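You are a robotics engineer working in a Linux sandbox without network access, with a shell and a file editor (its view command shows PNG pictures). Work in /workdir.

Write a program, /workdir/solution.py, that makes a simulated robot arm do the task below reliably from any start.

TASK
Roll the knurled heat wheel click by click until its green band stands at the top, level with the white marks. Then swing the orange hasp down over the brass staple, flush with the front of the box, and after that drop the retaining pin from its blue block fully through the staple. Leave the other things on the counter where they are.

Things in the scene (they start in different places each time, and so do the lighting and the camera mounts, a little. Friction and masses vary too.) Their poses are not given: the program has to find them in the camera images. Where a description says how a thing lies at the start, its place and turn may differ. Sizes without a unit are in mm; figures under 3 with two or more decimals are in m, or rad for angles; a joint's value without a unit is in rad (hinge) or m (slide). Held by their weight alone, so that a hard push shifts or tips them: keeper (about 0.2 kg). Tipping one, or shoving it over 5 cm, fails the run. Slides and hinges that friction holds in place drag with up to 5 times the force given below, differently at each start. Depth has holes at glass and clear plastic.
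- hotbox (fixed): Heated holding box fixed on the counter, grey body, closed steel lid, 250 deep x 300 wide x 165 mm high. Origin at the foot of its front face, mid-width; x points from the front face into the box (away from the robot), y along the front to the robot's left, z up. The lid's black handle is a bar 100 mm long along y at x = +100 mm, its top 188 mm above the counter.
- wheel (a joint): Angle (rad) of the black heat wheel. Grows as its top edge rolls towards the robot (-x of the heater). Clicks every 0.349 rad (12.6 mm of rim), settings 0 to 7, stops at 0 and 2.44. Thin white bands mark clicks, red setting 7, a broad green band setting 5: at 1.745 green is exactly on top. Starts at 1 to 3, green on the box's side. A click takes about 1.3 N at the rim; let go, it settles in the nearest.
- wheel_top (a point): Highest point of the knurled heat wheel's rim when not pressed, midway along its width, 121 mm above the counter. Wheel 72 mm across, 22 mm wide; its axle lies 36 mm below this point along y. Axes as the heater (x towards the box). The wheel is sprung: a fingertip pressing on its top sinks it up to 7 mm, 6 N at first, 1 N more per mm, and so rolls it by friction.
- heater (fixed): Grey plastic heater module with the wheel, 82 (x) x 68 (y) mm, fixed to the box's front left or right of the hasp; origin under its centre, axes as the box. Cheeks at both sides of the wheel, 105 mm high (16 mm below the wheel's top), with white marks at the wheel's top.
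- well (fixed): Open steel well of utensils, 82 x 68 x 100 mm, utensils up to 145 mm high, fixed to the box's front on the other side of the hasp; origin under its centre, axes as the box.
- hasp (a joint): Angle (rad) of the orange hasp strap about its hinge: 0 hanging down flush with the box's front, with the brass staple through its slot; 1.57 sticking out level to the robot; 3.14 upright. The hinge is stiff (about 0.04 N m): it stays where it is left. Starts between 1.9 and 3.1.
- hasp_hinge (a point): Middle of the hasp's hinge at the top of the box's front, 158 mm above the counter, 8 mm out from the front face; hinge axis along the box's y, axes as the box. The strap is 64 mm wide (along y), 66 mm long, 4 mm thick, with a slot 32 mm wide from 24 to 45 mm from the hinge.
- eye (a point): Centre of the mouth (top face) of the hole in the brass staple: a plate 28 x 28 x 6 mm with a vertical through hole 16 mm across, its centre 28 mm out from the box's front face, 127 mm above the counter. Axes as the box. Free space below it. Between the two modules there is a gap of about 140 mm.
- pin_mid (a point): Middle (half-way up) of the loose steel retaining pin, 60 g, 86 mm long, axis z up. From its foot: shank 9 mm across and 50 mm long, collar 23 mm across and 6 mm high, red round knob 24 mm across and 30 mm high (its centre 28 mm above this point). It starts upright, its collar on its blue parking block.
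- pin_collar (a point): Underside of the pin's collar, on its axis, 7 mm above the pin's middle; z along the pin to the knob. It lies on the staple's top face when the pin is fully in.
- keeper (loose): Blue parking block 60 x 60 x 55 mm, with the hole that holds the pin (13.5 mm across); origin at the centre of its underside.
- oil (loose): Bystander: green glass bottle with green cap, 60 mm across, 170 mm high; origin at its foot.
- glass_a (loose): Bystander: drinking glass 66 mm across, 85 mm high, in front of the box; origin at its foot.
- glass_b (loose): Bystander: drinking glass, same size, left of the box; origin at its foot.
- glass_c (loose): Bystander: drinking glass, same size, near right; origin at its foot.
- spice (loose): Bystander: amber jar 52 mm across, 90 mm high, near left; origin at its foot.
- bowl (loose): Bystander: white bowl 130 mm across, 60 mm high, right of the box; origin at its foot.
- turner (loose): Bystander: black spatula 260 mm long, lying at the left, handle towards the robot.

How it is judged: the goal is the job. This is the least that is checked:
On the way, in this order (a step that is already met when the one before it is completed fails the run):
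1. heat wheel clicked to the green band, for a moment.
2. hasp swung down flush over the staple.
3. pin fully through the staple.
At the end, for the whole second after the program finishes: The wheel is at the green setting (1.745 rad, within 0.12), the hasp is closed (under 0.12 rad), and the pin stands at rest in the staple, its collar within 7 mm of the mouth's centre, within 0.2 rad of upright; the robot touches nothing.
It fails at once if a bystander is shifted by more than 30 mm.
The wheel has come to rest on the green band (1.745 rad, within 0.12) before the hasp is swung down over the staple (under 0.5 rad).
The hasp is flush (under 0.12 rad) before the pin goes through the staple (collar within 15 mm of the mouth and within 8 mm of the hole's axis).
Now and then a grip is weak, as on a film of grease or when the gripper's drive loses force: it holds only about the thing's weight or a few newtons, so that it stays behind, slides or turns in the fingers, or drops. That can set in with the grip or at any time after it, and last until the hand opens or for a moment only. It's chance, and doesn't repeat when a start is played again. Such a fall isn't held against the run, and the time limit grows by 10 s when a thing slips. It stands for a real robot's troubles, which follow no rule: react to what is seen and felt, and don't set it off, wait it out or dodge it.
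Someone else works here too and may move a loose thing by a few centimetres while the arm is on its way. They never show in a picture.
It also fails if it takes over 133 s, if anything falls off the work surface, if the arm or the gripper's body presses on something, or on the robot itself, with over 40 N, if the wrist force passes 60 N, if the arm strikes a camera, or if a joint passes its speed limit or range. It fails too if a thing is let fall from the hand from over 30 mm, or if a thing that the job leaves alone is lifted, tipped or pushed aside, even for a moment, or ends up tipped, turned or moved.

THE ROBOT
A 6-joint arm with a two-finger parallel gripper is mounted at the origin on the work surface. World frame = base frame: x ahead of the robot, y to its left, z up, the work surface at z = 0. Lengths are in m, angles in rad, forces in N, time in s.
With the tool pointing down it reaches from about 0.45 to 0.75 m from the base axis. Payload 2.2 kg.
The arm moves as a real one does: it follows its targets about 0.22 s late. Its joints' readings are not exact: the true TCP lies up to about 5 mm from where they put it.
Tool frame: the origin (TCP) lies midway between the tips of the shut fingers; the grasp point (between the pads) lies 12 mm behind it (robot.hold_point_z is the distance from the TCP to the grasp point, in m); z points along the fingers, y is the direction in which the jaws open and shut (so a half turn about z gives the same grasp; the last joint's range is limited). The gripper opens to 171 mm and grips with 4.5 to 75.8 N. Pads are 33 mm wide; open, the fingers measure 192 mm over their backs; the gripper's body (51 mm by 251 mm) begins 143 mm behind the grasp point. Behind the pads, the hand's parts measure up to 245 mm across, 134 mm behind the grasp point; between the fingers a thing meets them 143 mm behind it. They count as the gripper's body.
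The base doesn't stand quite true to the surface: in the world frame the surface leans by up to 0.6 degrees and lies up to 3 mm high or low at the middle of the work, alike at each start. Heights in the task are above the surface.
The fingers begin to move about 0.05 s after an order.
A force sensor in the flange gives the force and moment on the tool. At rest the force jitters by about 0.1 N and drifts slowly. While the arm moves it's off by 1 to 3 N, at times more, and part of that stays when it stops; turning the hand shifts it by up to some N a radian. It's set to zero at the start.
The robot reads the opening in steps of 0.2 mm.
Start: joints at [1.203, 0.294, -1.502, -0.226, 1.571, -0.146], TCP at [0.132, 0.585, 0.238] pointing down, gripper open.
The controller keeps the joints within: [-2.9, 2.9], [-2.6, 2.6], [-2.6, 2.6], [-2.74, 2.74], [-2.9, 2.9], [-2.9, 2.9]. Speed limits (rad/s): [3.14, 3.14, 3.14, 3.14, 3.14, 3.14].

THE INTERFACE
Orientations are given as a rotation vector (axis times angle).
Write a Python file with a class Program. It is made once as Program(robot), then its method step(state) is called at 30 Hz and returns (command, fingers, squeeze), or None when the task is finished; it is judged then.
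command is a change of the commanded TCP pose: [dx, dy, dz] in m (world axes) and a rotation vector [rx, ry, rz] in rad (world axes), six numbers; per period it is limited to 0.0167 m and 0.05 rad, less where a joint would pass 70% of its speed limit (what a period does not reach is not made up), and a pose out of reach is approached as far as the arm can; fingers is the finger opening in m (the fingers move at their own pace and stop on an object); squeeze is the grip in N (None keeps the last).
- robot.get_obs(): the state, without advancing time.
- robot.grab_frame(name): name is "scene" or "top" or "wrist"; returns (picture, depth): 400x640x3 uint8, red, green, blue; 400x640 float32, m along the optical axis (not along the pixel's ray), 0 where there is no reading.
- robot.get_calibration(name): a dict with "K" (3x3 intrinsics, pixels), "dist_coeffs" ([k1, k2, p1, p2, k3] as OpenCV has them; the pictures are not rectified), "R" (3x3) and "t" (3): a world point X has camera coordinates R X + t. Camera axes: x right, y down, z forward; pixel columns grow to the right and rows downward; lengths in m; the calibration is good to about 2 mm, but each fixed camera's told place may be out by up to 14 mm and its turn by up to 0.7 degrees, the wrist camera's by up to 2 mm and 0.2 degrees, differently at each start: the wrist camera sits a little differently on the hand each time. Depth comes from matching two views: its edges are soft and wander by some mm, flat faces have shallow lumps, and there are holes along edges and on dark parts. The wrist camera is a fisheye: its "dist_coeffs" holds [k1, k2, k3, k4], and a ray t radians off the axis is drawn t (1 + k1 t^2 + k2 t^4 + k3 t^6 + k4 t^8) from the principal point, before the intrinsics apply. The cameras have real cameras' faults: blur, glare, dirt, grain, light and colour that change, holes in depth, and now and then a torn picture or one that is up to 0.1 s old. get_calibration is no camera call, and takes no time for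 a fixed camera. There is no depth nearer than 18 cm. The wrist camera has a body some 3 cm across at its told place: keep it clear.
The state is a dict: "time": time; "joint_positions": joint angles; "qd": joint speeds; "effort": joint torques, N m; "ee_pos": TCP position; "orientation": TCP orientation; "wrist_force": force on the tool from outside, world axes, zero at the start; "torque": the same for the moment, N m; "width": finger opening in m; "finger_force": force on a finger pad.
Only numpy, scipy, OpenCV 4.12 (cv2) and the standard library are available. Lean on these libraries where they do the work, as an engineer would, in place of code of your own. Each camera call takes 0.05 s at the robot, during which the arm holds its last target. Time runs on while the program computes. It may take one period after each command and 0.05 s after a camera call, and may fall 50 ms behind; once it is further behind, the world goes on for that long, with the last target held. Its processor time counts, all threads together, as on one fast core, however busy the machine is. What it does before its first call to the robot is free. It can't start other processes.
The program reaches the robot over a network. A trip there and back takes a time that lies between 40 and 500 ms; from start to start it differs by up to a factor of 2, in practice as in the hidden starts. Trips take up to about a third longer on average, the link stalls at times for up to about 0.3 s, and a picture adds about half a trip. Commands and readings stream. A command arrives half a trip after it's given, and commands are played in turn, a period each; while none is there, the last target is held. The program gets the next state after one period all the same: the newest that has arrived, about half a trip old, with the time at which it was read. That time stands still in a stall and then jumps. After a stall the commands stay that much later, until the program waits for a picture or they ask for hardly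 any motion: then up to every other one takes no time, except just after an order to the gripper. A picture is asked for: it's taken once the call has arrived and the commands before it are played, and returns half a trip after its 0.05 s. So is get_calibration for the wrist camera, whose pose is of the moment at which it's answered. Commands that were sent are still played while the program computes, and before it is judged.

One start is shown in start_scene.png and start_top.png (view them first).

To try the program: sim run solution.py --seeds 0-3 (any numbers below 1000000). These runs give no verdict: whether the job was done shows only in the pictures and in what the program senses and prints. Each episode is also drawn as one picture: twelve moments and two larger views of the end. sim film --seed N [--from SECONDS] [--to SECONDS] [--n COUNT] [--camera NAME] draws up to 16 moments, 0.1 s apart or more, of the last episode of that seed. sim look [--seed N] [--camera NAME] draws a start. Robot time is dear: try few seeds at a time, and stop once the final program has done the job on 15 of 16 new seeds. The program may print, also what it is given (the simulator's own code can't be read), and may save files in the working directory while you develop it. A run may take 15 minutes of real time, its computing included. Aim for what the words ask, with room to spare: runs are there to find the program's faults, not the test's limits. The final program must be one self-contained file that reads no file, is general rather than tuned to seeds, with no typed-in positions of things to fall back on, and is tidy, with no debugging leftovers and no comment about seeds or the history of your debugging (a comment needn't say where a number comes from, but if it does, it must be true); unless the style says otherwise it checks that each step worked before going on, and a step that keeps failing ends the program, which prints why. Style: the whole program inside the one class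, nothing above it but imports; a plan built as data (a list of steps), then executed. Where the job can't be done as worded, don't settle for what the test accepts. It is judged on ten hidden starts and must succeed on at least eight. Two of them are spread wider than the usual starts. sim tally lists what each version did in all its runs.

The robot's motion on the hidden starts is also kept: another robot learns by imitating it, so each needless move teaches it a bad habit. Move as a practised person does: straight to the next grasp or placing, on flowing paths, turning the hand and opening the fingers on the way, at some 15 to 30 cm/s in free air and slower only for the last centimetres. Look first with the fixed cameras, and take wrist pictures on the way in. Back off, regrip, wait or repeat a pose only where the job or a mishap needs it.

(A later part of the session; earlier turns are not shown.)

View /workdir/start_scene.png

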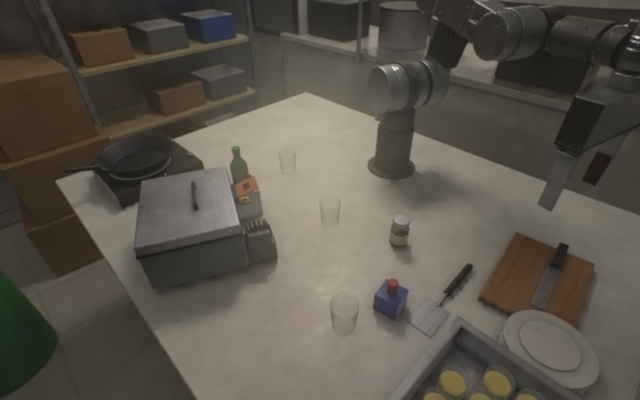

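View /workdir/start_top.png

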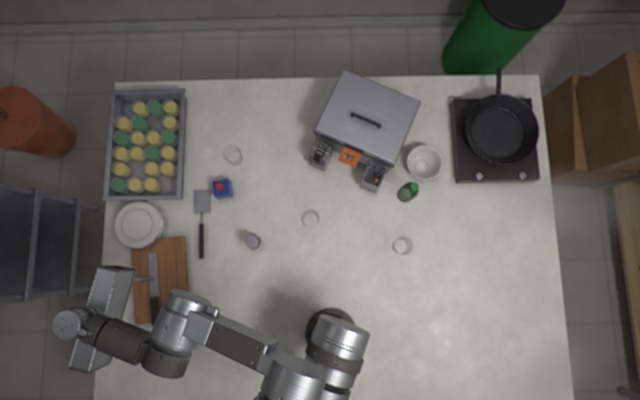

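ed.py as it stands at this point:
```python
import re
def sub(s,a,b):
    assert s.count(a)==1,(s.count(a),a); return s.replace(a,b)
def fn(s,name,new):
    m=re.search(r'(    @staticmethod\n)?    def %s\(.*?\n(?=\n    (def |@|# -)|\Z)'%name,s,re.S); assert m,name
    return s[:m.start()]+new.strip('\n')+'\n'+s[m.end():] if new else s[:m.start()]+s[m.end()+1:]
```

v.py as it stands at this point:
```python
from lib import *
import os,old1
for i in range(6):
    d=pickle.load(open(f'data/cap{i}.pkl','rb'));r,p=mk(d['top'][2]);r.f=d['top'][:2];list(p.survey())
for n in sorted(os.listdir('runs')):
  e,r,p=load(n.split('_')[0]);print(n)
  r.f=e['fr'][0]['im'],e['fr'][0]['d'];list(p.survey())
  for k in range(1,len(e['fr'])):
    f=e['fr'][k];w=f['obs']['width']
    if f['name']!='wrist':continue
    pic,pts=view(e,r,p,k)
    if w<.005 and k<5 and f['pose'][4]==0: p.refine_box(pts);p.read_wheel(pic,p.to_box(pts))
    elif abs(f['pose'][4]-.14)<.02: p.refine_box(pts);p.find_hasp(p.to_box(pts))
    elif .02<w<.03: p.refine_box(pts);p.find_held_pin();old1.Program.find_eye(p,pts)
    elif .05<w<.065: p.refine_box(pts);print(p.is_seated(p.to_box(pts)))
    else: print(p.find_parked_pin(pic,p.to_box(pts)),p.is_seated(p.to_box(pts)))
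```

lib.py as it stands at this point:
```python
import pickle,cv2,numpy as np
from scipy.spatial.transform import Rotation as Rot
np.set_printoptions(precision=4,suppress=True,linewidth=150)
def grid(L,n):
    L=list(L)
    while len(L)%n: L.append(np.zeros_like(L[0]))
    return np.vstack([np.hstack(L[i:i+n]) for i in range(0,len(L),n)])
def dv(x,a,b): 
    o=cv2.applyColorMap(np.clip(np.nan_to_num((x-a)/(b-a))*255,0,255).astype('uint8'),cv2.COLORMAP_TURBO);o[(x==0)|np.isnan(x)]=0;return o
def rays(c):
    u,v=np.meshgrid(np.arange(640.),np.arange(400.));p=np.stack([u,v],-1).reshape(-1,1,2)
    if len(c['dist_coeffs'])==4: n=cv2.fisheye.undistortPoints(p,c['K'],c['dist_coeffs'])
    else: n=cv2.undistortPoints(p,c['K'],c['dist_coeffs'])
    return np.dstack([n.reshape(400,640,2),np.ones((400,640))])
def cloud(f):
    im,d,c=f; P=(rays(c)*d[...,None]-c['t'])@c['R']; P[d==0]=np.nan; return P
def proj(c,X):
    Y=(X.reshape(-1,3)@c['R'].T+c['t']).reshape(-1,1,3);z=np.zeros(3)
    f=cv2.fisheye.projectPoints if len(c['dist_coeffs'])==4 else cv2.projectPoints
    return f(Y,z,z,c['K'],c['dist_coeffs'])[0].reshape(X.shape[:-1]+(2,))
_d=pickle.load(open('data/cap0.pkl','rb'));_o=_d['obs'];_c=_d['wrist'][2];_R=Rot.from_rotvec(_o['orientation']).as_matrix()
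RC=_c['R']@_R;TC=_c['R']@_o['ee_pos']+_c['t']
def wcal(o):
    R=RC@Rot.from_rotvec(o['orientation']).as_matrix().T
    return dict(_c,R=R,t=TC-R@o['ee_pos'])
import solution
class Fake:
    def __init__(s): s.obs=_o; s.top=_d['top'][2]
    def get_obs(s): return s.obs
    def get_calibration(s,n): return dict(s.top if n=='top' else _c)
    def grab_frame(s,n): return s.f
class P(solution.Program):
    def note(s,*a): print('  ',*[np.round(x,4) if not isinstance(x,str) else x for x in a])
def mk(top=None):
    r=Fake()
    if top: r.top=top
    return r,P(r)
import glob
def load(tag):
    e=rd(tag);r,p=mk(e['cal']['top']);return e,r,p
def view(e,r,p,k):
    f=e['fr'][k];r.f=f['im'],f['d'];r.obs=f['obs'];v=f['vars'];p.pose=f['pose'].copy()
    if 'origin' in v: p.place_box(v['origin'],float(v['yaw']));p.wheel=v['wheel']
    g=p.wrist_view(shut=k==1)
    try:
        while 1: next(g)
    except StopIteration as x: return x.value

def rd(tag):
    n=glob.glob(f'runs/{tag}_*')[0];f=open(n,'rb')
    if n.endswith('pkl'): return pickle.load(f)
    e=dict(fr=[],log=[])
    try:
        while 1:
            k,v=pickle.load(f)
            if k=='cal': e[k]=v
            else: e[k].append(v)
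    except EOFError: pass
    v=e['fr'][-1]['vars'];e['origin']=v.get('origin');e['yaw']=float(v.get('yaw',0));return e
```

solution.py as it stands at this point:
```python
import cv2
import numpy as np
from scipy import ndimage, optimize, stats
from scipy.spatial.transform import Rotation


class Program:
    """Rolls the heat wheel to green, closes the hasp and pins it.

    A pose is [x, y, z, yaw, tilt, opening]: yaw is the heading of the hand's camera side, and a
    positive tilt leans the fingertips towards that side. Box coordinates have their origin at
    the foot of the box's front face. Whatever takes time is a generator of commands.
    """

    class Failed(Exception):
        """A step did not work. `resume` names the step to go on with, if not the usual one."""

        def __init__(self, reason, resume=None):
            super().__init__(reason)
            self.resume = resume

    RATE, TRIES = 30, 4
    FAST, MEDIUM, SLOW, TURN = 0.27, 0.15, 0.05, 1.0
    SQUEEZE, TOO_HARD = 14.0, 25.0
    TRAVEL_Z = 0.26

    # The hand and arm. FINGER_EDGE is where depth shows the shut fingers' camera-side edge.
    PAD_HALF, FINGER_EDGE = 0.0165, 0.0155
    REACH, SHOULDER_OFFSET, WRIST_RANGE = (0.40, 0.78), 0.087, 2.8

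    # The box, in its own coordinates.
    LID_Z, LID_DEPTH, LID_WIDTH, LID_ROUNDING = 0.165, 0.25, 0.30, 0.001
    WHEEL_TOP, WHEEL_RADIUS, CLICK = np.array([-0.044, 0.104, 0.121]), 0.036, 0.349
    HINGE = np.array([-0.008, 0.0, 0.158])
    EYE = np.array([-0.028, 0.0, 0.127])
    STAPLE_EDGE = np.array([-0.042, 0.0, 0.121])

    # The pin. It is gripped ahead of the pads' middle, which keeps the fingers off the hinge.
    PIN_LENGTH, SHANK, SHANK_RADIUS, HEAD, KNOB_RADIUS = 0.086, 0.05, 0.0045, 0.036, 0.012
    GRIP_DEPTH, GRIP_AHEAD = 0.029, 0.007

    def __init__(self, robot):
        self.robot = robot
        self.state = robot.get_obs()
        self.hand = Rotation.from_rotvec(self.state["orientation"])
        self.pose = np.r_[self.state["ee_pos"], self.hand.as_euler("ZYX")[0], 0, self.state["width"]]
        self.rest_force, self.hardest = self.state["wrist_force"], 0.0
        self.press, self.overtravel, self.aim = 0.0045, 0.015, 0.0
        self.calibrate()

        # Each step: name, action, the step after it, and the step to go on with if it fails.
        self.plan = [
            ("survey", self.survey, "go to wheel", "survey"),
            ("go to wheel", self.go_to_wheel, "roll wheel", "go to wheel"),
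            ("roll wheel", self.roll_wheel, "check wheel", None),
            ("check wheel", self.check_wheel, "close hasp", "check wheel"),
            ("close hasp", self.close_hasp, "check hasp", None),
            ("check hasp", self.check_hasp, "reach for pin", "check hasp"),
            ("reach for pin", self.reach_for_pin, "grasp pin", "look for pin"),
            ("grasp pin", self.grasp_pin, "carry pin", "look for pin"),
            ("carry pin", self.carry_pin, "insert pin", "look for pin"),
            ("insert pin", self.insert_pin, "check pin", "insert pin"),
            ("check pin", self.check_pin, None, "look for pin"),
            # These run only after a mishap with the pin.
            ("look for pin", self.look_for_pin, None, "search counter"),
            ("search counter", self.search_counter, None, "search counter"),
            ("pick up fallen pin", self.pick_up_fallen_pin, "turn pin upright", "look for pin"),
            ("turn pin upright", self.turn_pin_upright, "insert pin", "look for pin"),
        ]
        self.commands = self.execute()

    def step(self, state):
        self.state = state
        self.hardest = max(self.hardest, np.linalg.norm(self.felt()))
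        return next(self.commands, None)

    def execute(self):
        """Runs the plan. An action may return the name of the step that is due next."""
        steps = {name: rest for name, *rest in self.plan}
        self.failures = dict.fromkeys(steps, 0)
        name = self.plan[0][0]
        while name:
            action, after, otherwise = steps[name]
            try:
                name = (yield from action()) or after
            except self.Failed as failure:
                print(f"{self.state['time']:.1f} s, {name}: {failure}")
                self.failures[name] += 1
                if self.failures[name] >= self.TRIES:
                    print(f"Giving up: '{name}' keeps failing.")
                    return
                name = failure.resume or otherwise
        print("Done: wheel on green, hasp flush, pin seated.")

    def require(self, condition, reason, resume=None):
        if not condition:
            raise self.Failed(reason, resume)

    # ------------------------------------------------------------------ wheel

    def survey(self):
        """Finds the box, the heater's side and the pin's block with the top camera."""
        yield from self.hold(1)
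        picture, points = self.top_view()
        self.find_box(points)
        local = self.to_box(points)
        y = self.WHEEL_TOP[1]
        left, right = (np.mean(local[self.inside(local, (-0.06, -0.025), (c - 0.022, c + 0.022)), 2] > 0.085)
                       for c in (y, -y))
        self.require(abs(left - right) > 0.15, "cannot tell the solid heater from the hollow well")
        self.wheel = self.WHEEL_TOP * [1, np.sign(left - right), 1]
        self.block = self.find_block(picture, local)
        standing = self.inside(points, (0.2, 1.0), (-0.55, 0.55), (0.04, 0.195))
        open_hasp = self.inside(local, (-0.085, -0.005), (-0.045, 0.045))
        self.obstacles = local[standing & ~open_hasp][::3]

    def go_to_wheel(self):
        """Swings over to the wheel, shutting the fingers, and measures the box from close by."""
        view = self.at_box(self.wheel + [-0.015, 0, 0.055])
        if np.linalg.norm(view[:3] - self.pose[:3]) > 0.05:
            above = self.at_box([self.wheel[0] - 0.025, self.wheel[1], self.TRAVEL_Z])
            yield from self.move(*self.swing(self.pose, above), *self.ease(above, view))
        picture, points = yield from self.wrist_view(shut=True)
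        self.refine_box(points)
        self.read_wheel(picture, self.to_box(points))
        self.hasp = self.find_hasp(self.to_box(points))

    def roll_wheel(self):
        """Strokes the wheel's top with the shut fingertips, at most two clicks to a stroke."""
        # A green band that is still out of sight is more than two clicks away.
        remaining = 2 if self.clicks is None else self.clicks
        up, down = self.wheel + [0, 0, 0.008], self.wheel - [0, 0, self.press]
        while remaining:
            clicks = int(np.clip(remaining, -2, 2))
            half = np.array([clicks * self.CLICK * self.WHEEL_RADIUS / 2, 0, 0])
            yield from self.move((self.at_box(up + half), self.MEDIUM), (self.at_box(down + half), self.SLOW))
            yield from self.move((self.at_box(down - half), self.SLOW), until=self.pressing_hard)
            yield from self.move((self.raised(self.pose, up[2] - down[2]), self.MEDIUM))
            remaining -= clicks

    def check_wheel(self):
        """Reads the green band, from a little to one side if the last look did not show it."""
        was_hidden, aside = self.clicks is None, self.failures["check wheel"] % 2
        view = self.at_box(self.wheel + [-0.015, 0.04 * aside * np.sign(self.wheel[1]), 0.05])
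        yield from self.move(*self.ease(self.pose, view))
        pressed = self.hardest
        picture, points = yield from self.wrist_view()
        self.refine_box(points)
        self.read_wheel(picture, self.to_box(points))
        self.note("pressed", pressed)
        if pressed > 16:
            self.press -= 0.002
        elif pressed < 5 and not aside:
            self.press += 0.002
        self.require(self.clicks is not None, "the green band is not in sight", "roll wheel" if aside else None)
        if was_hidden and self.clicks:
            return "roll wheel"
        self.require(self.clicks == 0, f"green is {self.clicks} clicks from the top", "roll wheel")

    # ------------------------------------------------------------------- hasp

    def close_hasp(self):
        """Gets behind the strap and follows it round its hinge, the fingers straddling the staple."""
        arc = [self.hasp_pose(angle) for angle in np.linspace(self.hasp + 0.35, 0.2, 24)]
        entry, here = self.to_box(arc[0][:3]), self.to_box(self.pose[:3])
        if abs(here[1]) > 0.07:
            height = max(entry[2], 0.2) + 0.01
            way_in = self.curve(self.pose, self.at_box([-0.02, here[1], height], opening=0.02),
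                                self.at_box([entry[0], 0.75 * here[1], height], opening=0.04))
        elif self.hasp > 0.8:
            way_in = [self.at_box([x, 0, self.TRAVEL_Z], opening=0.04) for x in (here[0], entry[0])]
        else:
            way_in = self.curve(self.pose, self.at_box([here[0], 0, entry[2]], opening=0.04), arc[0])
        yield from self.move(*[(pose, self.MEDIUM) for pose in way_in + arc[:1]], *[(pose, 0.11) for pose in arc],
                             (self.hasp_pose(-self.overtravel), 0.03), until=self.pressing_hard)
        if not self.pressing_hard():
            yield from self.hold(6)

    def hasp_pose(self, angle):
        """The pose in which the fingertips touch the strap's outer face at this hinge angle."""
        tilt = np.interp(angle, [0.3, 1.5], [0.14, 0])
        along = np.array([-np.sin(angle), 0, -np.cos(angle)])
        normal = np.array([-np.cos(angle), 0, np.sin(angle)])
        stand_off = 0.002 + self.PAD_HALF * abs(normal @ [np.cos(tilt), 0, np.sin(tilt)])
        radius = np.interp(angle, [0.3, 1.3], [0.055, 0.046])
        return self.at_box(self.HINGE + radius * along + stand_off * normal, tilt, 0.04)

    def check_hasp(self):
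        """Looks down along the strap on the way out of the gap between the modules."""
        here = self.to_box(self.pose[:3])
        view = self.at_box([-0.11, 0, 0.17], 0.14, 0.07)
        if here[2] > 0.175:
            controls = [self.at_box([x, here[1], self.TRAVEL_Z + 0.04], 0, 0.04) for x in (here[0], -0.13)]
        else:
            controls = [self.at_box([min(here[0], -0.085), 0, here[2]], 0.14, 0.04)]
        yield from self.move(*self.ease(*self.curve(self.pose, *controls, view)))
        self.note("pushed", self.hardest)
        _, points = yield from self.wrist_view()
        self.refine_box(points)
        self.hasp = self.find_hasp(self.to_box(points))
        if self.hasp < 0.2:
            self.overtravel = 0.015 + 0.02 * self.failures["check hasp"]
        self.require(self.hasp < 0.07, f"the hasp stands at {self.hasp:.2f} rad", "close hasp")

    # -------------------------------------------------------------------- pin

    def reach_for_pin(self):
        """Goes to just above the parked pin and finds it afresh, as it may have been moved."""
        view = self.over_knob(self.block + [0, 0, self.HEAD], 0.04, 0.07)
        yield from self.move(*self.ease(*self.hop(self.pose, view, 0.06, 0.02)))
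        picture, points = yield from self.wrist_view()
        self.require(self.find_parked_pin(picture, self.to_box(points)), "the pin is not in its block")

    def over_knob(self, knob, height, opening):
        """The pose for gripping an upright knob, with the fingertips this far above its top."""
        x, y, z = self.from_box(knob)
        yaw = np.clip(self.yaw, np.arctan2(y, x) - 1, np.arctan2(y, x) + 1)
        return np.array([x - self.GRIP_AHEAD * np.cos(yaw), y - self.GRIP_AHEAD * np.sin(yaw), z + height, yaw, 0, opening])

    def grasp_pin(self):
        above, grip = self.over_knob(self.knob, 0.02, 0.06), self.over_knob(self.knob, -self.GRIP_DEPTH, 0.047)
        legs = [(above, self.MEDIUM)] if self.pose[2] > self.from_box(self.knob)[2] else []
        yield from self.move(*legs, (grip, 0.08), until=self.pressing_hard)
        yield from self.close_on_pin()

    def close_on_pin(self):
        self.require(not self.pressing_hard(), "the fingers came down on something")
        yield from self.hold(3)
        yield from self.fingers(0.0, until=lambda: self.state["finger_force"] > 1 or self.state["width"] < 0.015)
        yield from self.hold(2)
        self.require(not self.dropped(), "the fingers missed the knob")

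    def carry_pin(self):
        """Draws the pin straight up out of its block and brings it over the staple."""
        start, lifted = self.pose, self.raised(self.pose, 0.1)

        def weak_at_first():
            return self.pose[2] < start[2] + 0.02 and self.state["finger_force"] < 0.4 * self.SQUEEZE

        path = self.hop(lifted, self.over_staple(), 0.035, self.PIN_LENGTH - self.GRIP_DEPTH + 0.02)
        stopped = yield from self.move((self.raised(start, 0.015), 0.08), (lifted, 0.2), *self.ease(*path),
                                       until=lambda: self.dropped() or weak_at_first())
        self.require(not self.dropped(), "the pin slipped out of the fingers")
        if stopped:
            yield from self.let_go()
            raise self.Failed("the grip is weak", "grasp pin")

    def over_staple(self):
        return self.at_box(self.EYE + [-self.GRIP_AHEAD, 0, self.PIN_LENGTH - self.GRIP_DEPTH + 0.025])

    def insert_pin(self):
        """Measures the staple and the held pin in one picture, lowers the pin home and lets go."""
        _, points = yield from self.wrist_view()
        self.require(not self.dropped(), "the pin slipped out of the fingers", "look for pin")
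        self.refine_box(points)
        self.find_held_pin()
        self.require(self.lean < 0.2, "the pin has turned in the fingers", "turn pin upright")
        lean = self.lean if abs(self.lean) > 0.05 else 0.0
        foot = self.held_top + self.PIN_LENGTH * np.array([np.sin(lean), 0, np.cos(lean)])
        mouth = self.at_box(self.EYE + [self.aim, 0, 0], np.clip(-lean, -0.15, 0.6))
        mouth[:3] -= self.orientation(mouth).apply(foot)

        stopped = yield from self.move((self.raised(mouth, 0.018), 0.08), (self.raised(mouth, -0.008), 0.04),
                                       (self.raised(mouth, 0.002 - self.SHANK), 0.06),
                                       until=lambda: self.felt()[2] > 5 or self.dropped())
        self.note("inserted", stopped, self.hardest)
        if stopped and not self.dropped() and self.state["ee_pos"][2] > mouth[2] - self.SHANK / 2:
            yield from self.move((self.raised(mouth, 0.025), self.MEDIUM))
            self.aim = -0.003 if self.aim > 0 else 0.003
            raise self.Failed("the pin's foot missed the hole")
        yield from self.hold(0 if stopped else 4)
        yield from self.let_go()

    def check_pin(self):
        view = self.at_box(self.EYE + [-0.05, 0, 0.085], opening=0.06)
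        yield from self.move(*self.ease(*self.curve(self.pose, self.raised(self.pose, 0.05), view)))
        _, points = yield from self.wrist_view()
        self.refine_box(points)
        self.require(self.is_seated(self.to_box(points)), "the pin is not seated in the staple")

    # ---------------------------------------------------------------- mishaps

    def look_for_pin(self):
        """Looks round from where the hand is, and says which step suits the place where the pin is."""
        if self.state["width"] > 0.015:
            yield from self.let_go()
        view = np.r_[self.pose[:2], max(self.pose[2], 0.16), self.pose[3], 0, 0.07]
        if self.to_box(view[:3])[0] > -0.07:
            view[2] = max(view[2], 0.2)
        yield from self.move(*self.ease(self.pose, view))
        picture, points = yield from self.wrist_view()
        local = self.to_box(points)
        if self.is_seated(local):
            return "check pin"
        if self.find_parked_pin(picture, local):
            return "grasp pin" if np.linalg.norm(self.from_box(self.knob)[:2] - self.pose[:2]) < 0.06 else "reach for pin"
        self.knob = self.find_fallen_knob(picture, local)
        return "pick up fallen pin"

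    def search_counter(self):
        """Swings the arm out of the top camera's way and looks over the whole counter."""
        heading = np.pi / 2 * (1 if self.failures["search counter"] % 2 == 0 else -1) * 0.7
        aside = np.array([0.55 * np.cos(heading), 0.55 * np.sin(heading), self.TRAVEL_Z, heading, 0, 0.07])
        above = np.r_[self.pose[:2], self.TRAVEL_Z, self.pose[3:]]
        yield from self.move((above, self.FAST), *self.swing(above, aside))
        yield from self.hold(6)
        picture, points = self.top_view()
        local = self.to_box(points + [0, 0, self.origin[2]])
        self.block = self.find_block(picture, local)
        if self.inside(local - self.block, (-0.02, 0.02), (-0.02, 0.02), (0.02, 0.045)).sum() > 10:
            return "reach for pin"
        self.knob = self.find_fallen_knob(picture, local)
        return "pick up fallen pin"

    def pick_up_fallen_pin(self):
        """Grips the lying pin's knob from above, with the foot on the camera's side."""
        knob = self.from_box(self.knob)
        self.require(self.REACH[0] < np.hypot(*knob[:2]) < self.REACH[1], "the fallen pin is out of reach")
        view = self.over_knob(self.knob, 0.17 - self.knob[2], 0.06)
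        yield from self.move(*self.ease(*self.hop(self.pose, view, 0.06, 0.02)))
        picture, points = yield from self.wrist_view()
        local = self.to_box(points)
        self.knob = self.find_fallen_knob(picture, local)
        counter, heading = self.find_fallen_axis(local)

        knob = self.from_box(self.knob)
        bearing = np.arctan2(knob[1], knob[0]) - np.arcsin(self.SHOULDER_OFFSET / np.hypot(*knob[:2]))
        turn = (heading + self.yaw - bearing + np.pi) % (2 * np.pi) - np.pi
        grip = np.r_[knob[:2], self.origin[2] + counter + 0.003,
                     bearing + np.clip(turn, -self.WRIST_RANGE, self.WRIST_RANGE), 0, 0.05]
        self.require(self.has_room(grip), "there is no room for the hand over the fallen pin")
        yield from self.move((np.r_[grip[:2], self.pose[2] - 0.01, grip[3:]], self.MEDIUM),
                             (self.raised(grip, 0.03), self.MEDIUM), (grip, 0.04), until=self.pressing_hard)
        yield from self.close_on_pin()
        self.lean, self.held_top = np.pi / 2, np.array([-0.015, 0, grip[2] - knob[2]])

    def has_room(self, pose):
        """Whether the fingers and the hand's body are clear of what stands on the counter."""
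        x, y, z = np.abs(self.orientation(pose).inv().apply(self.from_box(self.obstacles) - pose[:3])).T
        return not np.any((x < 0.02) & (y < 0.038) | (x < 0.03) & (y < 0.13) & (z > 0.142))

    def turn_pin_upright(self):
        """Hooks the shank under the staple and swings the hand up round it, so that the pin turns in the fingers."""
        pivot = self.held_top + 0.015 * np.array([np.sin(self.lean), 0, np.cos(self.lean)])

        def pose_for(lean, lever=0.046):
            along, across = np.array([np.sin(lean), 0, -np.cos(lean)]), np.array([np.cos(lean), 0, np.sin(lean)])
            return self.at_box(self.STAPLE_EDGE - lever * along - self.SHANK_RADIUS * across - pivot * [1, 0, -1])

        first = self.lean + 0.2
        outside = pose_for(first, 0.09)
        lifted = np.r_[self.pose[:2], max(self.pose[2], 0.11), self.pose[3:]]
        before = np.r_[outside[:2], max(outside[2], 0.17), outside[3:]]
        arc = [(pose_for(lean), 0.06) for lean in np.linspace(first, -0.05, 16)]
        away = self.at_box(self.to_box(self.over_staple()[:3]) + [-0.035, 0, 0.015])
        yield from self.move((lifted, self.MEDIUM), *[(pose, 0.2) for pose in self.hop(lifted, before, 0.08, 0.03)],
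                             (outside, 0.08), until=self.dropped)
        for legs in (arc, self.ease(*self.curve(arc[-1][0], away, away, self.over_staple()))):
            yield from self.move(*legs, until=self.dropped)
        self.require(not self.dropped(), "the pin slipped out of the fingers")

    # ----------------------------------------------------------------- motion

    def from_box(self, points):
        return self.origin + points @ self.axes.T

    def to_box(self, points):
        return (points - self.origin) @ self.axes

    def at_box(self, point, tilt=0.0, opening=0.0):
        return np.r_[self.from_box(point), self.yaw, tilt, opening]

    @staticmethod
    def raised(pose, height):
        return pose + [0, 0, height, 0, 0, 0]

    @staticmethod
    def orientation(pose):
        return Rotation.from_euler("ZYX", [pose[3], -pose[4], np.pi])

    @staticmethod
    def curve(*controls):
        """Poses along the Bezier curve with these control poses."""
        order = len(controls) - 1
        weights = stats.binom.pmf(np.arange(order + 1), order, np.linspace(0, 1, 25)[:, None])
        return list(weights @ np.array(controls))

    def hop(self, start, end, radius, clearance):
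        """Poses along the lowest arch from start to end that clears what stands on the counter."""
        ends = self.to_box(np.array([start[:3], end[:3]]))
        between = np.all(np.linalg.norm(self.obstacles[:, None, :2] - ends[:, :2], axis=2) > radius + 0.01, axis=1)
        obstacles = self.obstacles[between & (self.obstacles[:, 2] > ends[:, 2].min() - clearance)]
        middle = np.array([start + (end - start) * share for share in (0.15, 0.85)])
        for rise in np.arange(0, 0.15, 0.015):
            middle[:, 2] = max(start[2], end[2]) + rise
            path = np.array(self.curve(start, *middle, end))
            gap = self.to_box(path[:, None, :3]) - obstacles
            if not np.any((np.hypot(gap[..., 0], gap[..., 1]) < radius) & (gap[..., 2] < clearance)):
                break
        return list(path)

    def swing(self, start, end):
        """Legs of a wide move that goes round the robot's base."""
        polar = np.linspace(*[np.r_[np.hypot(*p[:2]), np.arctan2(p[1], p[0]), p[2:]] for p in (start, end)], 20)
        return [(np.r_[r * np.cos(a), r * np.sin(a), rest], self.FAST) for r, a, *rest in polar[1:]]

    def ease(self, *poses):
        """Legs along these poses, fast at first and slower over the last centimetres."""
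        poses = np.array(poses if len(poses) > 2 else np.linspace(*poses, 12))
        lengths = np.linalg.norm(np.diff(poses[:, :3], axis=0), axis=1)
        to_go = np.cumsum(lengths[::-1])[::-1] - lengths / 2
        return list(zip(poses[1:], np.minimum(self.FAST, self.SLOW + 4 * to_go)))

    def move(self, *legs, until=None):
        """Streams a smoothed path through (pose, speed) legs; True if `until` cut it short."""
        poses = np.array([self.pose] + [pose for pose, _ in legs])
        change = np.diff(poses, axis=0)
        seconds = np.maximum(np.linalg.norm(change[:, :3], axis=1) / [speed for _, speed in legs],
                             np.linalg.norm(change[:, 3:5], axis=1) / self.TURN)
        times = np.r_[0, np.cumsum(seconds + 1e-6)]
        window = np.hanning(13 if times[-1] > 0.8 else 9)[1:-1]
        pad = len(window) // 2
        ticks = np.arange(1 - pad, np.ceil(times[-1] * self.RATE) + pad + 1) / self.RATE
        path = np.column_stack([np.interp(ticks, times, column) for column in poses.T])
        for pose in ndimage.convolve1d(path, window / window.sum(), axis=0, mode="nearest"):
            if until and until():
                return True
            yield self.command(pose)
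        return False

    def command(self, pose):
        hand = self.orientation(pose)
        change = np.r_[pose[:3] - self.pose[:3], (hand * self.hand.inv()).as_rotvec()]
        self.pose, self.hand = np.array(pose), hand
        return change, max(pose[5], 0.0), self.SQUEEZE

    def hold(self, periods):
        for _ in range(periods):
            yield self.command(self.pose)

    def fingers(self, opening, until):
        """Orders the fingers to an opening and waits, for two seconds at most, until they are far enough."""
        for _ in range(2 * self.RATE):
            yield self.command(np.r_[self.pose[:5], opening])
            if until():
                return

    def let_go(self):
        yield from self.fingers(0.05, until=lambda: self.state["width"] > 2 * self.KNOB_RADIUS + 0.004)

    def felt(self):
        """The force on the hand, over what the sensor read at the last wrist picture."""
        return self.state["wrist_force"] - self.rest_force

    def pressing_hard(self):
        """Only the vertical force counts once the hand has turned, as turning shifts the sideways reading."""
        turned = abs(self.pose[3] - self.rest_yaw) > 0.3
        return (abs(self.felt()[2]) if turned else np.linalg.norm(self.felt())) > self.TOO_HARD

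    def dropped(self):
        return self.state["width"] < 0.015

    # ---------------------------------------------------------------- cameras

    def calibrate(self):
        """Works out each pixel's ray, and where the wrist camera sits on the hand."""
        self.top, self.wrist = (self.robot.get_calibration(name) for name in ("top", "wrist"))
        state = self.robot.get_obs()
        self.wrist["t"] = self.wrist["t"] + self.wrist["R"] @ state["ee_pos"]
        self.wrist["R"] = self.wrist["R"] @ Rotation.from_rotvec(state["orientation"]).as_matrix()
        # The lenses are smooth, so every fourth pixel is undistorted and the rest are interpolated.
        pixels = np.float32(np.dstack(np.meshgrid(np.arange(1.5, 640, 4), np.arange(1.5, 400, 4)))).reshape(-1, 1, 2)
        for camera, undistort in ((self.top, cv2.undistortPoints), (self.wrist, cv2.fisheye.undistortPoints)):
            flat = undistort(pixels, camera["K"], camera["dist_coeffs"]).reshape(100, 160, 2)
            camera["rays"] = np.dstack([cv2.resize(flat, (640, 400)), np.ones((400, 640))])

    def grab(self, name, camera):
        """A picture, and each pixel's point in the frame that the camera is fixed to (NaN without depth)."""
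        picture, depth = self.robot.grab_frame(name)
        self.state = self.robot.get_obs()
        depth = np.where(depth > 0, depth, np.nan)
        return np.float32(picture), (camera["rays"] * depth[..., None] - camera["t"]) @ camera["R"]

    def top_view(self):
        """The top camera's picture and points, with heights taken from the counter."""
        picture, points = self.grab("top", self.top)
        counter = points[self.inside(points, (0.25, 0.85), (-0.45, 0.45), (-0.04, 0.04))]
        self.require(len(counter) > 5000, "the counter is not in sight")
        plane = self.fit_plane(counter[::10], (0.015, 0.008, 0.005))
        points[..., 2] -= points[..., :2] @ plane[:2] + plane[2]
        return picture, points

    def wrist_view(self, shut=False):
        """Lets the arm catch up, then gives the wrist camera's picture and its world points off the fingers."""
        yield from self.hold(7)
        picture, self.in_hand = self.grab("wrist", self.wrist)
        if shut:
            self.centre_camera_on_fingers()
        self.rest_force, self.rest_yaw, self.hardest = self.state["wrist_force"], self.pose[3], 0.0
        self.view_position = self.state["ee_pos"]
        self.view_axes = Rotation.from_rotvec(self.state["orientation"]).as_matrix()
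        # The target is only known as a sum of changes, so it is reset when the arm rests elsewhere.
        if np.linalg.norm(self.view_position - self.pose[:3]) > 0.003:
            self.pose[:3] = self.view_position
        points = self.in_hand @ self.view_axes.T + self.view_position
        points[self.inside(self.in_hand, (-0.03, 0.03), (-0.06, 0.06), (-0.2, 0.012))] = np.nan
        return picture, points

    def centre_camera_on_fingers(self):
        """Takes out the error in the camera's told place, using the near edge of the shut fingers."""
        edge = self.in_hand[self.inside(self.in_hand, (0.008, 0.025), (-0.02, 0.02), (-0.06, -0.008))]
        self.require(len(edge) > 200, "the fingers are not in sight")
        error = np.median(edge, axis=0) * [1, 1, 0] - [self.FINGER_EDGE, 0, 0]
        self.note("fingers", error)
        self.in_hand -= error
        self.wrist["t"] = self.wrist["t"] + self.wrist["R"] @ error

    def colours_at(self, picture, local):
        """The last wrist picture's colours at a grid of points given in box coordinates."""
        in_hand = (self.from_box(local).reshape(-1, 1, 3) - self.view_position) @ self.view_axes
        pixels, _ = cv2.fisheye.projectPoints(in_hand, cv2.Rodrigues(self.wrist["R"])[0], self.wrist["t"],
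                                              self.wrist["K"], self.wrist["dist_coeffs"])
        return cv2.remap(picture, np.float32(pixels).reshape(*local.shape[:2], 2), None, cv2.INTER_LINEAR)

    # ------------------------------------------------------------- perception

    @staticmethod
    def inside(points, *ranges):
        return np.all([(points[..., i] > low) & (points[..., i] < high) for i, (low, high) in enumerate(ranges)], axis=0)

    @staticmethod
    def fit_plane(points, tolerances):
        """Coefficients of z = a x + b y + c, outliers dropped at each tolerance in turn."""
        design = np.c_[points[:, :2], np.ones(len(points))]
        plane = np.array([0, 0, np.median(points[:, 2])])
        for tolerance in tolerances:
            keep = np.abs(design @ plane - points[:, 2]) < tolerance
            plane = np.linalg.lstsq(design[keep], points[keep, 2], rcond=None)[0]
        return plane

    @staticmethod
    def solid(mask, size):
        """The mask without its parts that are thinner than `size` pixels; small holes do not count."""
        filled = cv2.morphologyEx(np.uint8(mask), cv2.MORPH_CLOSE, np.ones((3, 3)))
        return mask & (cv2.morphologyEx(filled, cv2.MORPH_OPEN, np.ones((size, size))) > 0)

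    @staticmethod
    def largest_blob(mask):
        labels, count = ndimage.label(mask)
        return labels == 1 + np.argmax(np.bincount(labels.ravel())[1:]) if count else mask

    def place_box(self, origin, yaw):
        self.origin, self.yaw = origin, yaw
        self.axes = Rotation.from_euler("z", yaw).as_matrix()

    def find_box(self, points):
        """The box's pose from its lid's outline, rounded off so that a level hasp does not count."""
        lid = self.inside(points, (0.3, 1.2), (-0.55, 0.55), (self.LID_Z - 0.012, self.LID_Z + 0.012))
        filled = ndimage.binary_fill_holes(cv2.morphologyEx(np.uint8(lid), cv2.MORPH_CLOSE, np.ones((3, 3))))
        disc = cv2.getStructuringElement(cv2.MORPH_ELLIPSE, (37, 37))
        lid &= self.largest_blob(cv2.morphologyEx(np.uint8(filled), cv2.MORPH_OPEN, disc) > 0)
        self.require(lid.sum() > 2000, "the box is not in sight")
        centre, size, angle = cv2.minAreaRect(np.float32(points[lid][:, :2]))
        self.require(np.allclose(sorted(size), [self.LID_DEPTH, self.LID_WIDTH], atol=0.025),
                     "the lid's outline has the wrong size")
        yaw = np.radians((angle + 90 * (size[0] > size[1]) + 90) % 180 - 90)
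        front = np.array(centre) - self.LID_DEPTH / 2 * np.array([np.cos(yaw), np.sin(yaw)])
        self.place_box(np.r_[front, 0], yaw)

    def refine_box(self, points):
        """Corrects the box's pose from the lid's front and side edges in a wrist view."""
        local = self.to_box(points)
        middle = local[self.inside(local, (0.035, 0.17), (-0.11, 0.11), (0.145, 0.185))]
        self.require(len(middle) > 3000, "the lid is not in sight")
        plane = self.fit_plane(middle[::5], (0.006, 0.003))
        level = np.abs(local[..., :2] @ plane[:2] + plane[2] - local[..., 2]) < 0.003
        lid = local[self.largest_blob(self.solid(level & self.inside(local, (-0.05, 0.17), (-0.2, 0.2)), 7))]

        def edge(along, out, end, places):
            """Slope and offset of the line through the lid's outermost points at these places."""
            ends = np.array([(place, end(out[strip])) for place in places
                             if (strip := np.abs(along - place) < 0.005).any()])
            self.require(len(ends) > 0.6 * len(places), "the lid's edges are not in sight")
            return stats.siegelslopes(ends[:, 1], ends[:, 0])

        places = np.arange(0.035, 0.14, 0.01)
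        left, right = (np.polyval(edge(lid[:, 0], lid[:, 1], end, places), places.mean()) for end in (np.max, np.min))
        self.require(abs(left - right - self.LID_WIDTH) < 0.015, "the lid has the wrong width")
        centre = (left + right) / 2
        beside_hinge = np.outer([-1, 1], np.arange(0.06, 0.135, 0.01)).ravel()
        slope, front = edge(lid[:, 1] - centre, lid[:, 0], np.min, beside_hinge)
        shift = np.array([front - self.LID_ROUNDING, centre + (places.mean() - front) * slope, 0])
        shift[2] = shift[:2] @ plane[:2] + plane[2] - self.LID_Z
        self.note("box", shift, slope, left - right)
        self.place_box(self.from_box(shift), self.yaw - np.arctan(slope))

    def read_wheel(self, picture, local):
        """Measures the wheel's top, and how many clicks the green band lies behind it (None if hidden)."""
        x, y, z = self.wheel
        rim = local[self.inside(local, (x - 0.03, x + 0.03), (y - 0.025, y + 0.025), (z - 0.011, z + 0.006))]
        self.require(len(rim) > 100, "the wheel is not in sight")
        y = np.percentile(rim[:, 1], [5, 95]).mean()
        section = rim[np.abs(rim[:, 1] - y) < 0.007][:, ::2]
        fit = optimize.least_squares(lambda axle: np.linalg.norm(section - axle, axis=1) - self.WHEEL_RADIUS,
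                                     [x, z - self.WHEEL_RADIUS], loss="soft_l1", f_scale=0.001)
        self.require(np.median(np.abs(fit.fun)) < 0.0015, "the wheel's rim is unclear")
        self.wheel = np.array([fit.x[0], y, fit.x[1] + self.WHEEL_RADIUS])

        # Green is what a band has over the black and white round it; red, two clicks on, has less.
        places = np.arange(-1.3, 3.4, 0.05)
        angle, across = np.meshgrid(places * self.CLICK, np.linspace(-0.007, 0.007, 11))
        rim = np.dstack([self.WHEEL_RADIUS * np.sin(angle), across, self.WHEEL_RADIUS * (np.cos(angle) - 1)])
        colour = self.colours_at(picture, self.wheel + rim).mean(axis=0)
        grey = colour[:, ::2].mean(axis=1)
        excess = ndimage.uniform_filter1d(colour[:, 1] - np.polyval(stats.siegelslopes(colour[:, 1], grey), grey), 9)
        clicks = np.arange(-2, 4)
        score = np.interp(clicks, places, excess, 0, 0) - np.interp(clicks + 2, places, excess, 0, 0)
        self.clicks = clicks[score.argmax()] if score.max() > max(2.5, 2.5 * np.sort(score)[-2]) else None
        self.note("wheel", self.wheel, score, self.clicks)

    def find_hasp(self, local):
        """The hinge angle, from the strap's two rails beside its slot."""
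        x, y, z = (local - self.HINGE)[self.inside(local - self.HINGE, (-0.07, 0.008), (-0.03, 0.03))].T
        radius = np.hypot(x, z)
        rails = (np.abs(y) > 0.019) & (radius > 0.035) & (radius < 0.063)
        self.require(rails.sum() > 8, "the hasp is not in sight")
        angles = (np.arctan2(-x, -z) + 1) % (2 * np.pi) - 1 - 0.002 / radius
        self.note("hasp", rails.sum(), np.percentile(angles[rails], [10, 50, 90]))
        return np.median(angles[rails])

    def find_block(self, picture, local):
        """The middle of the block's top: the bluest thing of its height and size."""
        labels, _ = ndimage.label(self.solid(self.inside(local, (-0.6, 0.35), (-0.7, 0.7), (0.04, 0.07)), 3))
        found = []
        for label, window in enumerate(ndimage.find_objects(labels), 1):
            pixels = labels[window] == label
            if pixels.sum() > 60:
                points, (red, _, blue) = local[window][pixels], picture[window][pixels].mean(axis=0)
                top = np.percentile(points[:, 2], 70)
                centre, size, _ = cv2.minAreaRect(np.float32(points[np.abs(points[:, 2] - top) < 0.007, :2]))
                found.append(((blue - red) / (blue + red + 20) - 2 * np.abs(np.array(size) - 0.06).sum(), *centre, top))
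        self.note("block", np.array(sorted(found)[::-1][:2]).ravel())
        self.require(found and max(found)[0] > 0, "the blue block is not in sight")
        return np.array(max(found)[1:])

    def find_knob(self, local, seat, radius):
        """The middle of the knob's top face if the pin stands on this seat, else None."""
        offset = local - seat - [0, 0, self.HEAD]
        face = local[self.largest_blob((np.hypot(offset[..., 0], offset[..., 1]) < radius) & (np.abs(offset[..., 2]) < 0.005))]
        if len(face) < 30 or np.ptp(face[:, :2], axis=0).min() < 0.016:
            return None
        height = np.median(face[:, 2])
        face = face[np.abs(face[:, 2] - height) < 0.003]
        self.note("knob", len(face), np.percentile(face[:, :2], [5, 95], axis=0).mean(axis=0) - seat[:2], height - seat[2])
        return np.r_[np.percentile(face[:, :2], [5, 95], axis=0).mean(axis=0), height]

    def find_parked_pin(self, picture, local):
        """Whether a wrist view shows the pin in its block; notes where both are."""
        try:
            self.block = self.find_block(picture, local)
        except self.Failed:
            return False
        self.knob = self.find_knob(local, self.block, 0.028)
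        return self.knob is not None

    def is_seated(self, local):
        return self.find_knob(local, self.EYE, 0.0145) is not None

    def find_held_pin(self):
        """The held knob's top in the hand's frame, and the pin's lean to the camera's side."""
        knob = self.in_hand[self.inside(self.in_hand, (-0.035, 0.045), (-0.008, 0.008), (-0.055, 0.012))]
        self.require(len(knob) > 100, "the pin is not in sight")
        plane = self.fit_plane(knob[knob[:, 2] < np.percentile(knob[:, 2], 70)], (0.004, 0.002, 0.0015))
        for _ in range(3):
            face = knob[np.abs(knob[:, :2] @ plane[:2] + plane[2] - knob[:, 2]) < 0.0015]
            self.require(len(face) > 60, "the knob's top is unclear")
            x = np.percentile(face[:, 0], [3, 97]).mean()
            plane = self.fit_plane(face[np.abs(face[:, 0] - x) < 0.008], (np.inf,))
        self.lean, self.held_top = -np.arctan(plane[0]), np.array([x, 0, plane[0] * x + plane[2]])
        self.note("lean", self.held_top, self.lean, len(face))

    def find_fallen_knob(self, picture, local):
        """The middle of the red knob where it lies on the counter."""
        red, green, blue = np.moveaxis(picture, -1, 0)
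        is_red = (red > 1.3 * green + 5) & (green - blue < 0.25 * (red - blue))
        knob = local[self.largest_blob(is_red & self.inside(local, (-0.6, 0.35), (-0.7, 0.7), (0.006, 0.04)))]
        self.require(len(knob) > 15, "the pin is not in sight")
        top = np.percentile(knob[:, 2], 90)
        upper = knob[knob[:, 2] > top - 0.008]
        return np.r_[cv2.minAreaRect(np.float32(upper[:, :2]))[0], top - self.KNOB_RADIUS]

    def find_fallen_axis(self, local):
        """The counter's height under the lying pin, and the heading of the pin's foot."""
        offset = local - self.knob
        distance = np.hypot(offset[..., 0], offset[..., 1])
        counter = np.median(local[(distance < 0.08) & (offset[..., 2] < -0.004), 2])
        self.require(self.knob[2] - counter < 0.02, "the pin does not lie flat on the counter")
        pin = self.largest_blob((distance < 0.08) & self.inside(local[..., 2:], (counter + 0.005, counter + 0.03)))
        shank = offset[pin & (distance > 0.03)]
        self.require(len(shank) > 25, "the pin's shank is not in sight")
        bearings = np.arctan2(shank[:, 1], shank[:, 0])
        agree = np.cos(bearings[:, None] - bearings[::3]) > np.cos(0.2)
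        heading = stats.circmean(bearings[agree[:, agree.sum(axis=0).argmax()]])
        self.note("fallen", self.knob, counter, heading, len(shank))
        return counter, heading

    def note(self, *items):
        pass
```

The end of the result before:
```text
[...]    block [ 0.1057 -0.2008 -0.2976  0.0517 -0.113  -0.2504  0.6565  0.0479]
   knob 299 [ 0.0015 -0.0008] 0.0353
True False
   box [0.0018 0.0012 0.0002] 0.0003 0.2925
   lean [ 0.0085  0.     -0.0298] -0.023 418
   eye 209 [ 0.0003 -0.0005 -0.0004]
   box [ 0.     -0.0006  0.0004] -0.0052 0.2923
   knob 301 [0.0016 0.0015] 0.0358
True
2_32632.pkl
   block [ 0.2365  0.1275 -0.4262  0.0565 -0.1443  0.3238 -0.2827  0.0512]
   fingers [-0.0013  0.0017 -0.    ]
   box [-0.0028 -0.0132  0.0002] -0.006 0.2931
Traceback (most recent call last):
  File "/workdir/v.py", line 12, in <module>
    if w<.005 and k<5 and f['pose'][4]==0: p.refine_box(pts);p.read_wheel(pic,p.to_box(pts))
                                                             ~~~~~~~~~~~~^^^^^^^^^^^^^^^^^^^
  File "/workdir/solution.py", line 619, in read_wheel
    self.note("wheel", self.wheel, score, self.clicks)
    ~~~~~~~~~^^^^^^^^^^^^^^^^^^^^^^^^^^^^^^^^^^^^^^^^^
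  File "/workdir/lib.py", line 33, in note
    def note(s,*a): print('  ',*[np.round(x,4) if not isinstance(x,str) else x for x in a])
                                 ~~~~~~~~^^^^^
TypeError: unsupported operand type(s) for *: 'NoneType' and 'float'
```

```bash
cd /workdir; cat > e5.py <<'E'
from ed import *
s=open('solution.py').read()
s=sub(s,"GRIP_DEPTH, GRIP_AHEAD = 0.029, 0.007","GRIP_DEPTH, GRIP_AHEAD, PINCH = 0.029, 0.007, 0.019")
s=sub(s,"""        yield from self.fingers(0.0, until=lambda: self.state["finger_force"] > 1 or self.state["width"] < 0.015)
        yield from self.hold(2)
""","""        yield from self.fingers(self.PINCH, until=lambda: self.state["finger_force"] > 1 or self.dropped())
        touched = self.state["time"]
        yield from self.fingers(self.PINCH, until=lambda: self.state["finger_force"] > 0.8 * self.SQUEEZE
                                or self.state["time"] > touched + 0.25)
""")
s=sub(s,"""        if stopped:
            yield from self.let_go()""","""        if stopped:
            yield from self.move((start, self.SLOW))
            yield from self.let_go()""")
s=sub(s,"self.PIN_LENGTH - self.GRIP_DEPTH + 0.025])","self.PIN_LENGTH - self.GRIP_DEPTH + 0.025], 0, self.PINCH)")
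s=sub(s,"np.clip(-lean, -0.15, 0.6))","np.clip(-lean, -0.15, 0.6), self.PINCH)")
s=sub(s,"if abs(self.lean) > 0.05 else","if abs(self.lean) > 0.03 else")
s=sub(s,"self.felt()[2] > 5 or","self.felt()[2] > 6 or")
s=sub(s,"""        if stopped and not self.dropped() and self.state""","""        if self.dropped():
            yield from self.flinch()
            raise self.Failed("the pin slipped out of the fingers", "look for pin")
        if stopped and self.state""")
s=sub(s,"""    def let_go(self):""","""    def flinch(self):
        \"\"\"Opens the fingers and takes back the last centimetres of a descent at once.\"\"\"
        for _ in range(4):
            yield self.command(np.r_[self.raised(self.pose, 0.008)[:5], 0.05])

    def let_go(self):""")
s=sub(s,"""        self.require(not self.pressing_hard(), "the fingers came down on something")
""","""        if self.pressing_hard():
            yield from self.flinch()
            raise self.Failed("the fingers came down on something")
""")
s=sub(s,"""        return self.state["width"] < 0.015""","""        return self.state["width"] < self.PINCH + 0.002""")
s=sub(s,"""        if self.state["width"] > 0.015:
            yield from self.let_go()
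""","")
s=sub(s,"""            return self.at_box(self.STAPLE_EDGE - lever * along - self.SHANK_RADIUS * across - pivot * [1, 0, -1])""",
"""            knob = self.STAPLE_EDGE - lever * along - self.SHANK_RADIUS * across
            return self.at_box(knob - pivot * [1, 0, -1], 0, self.PINCH)""")
s=sub(s,"away = self.at_box(self.to_box(self.over_staple()[:3]) + [-0.035, 0, 0.015])","away = self.over_staple() + np.r_[self.axes @ [-0.03, 0, 0.01], 0, 0, 0]")
s=sub(s,"""        found = []
""","""        light = np.median(picture[::8, ::8], axis=(0, 1)) + 1
        found = []
""")
s=sub(s,"picture[window][pixels].mean(axis=0)\n","picture[window][pixels].mean(axis=0) / light\n")
s=sub(s,"(blue + red + 20) - 2","(blue + red + 0.15) - 2")
s=sub(s,"max(found)[0] > 0,","max(found)[0] > -0.04,")
s=sub(s,"""            self.block = self.find_block(picture, local)
        except self.Failed:
            return False
        self.knob = self.find_knob(local, self.block, 0.028)
        return self.knob is not None""","""            self.knob = self.find_knob(local, self.find_block(picture, local), 0.028)
        except self.Failed:
            return False
        return self.knob is not None""")
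s=sub(s,"notes where both are","notes where its knob is")
s=sub(s,"self.block = self.find_block(picture, local)\n        standing","self.knob = self.find_block(picture, local) + [0, 0, self.HEAD]\n        standing")
s=sub(s,"self.over_knob(self.block + [0, 0, self.HEAD], 0.04, 0.07)","self.over_knob(self.knob, 0.04, 0.07)")
s=sub(s,"""        self.block = self.find_block(picture, local)
        if self.inside(local - self.block, (-0.02, 0.02), (-0.02, 0.02), (0.02, 0.045)).sum() > 10:""","""        self.knob = self.find_block(picture, local) + [0, 0, self.HEAD]
        if self.inside(local - self.knob, (-0.02, 0.02), (-0.02, 0.02), (-0.016, 0.01)).sum() > 10:""")
s=sub(s,"heading = np.pi / 2 * (1 if self.failures[\"search counter\"] % 2 == 0 else -1) * 0.7","heading = 1.1 * (-1) ** self.failures[\"search counter\"]")
open('solution.py','w').write(s)
l=open('lib.py').read()
l=sub(l,"if not isinstance(x,str) else","if not isinstance(x,(str,type(None))) else")
open('lib.py','w').write(l)
E
python3 e5.py; python3 v.py | grep -E "block|Error|None|eye|^True|^False"
```

```text
   block [ 0.2639 -0.3227 -0.4053  0.059  -0.1438 -0.0325 -0.35    0.0512]
   block [ 0.2477 -0.1749  0.2603  0.0552 -0.0588 -0.0688 -0.1111  0.0626]
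   block [ 0.245  -0.0634 -0.3992  0.0561 -0.1097  0.3299 -0.5173  0.0619]
   block [ 0.2698  0.125  -0.4258  0.0566 -0.1199  0.3125 -0.2634  0.052 ]
   block [ 0.136  -0.1649  0.2593  0.0561 -0.1251  0.2673 -0.402   0.0516]
   block [ 0.1651 -0.1854 -0.1338  0.057  -0.0856 -0.0699  0.1105  0.0644]
   block [ 0.2532 -0.1674  0.267   0.0568 -0.0569 -0.072  -0.102   0.0641]
   block [ 0.1705 -0.1726  0.2686  0.0574 -0.0849 -0.0323  0.0832  0.0625]
True False
   eye 197 [ 0.0004  0.0002 -0.0002]
   eye 100 [ 0.0016  0.0001 -0.    ]
True
   block [ 0.2447 -0.3063  0.3128  0.0548 -0.0601 -0.0673  0.1082  0.0635]
   block [ 0.2392 -0.318   0.3078  0.0579 -0.0859 -0.0344  0.1125  0.0653]
True False
   block [ 0.2416 -0.318   0.3065  0.0579 -0.119   0.0598  0.6577  0.0618]
True False
   block [ 0.2437 -0.3178  0.3066  0.0573 -0.0702 -0.0371  0.111   0.0648]
True False
   eye 221 [-0.0006 -0.0005 -0.0004]
True
   block [ 0.1672 -0.1804 -0.1472  0.0562 -0.0738 -0.0715  0.1005  0.0628]
   block [ 0.241  -0.1915 -0.1463  0.0527 -0.0661 -0.1067  0.6813  0.0449]
True False
   eye 217 [-0.0007 -0.0004 -0.0005]
   block [ 0.265  -0.1864 -0.2973  0.0567 -0.1069 -0.0207 -0.3951  0.0519]
   block [ 0.1353 -0.2008 -0.2976  0.0517 -0.084  -0.2504  0.6565  0.0479]
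True False
   eye 209 [ 0.0003 -0.0005 -0.0004]
True
   block [ 0.2834  0.1275 -0.4262  0.0565 -0.0997  0.3238 -0.2827  0.0512]
   wheel [-0.0435 -0.1037  0.1214] [-0.0486 -0.0157  0.0723 -0.3084 -0.0238  0.3033] None
   block [ 0.2173  0.1203 -0.4299  0.0508 -0.2695  0.2771 -0.2516  0.052 ]
True False
   eye 200 [-0.0005 -0.0001 -0.0005]
   block [ 0.2535  0.0517 -0.4213  0.0573 -0.1395  0.2921 -0.3959  0.051 ]
   block [ 0.2712  0.0567 -0.4283  0.0502 -0.1619 -0.0721  0.0678  0.0558]
True False
   eye 196 [-0.0007  0.0005 -0.0003]
True
   block [ 0.1387 -0.1698  0.2522  0.0561 -0.0998 -0.0694  0.1017  0.0631]
   block [ 0.2798 -0.1742  0.256   0.057  -0.0821 -0.053  -0.0688  0.0612]
True False
   eye 204 [-0.0001  0.0003 -0.0003]
True
```

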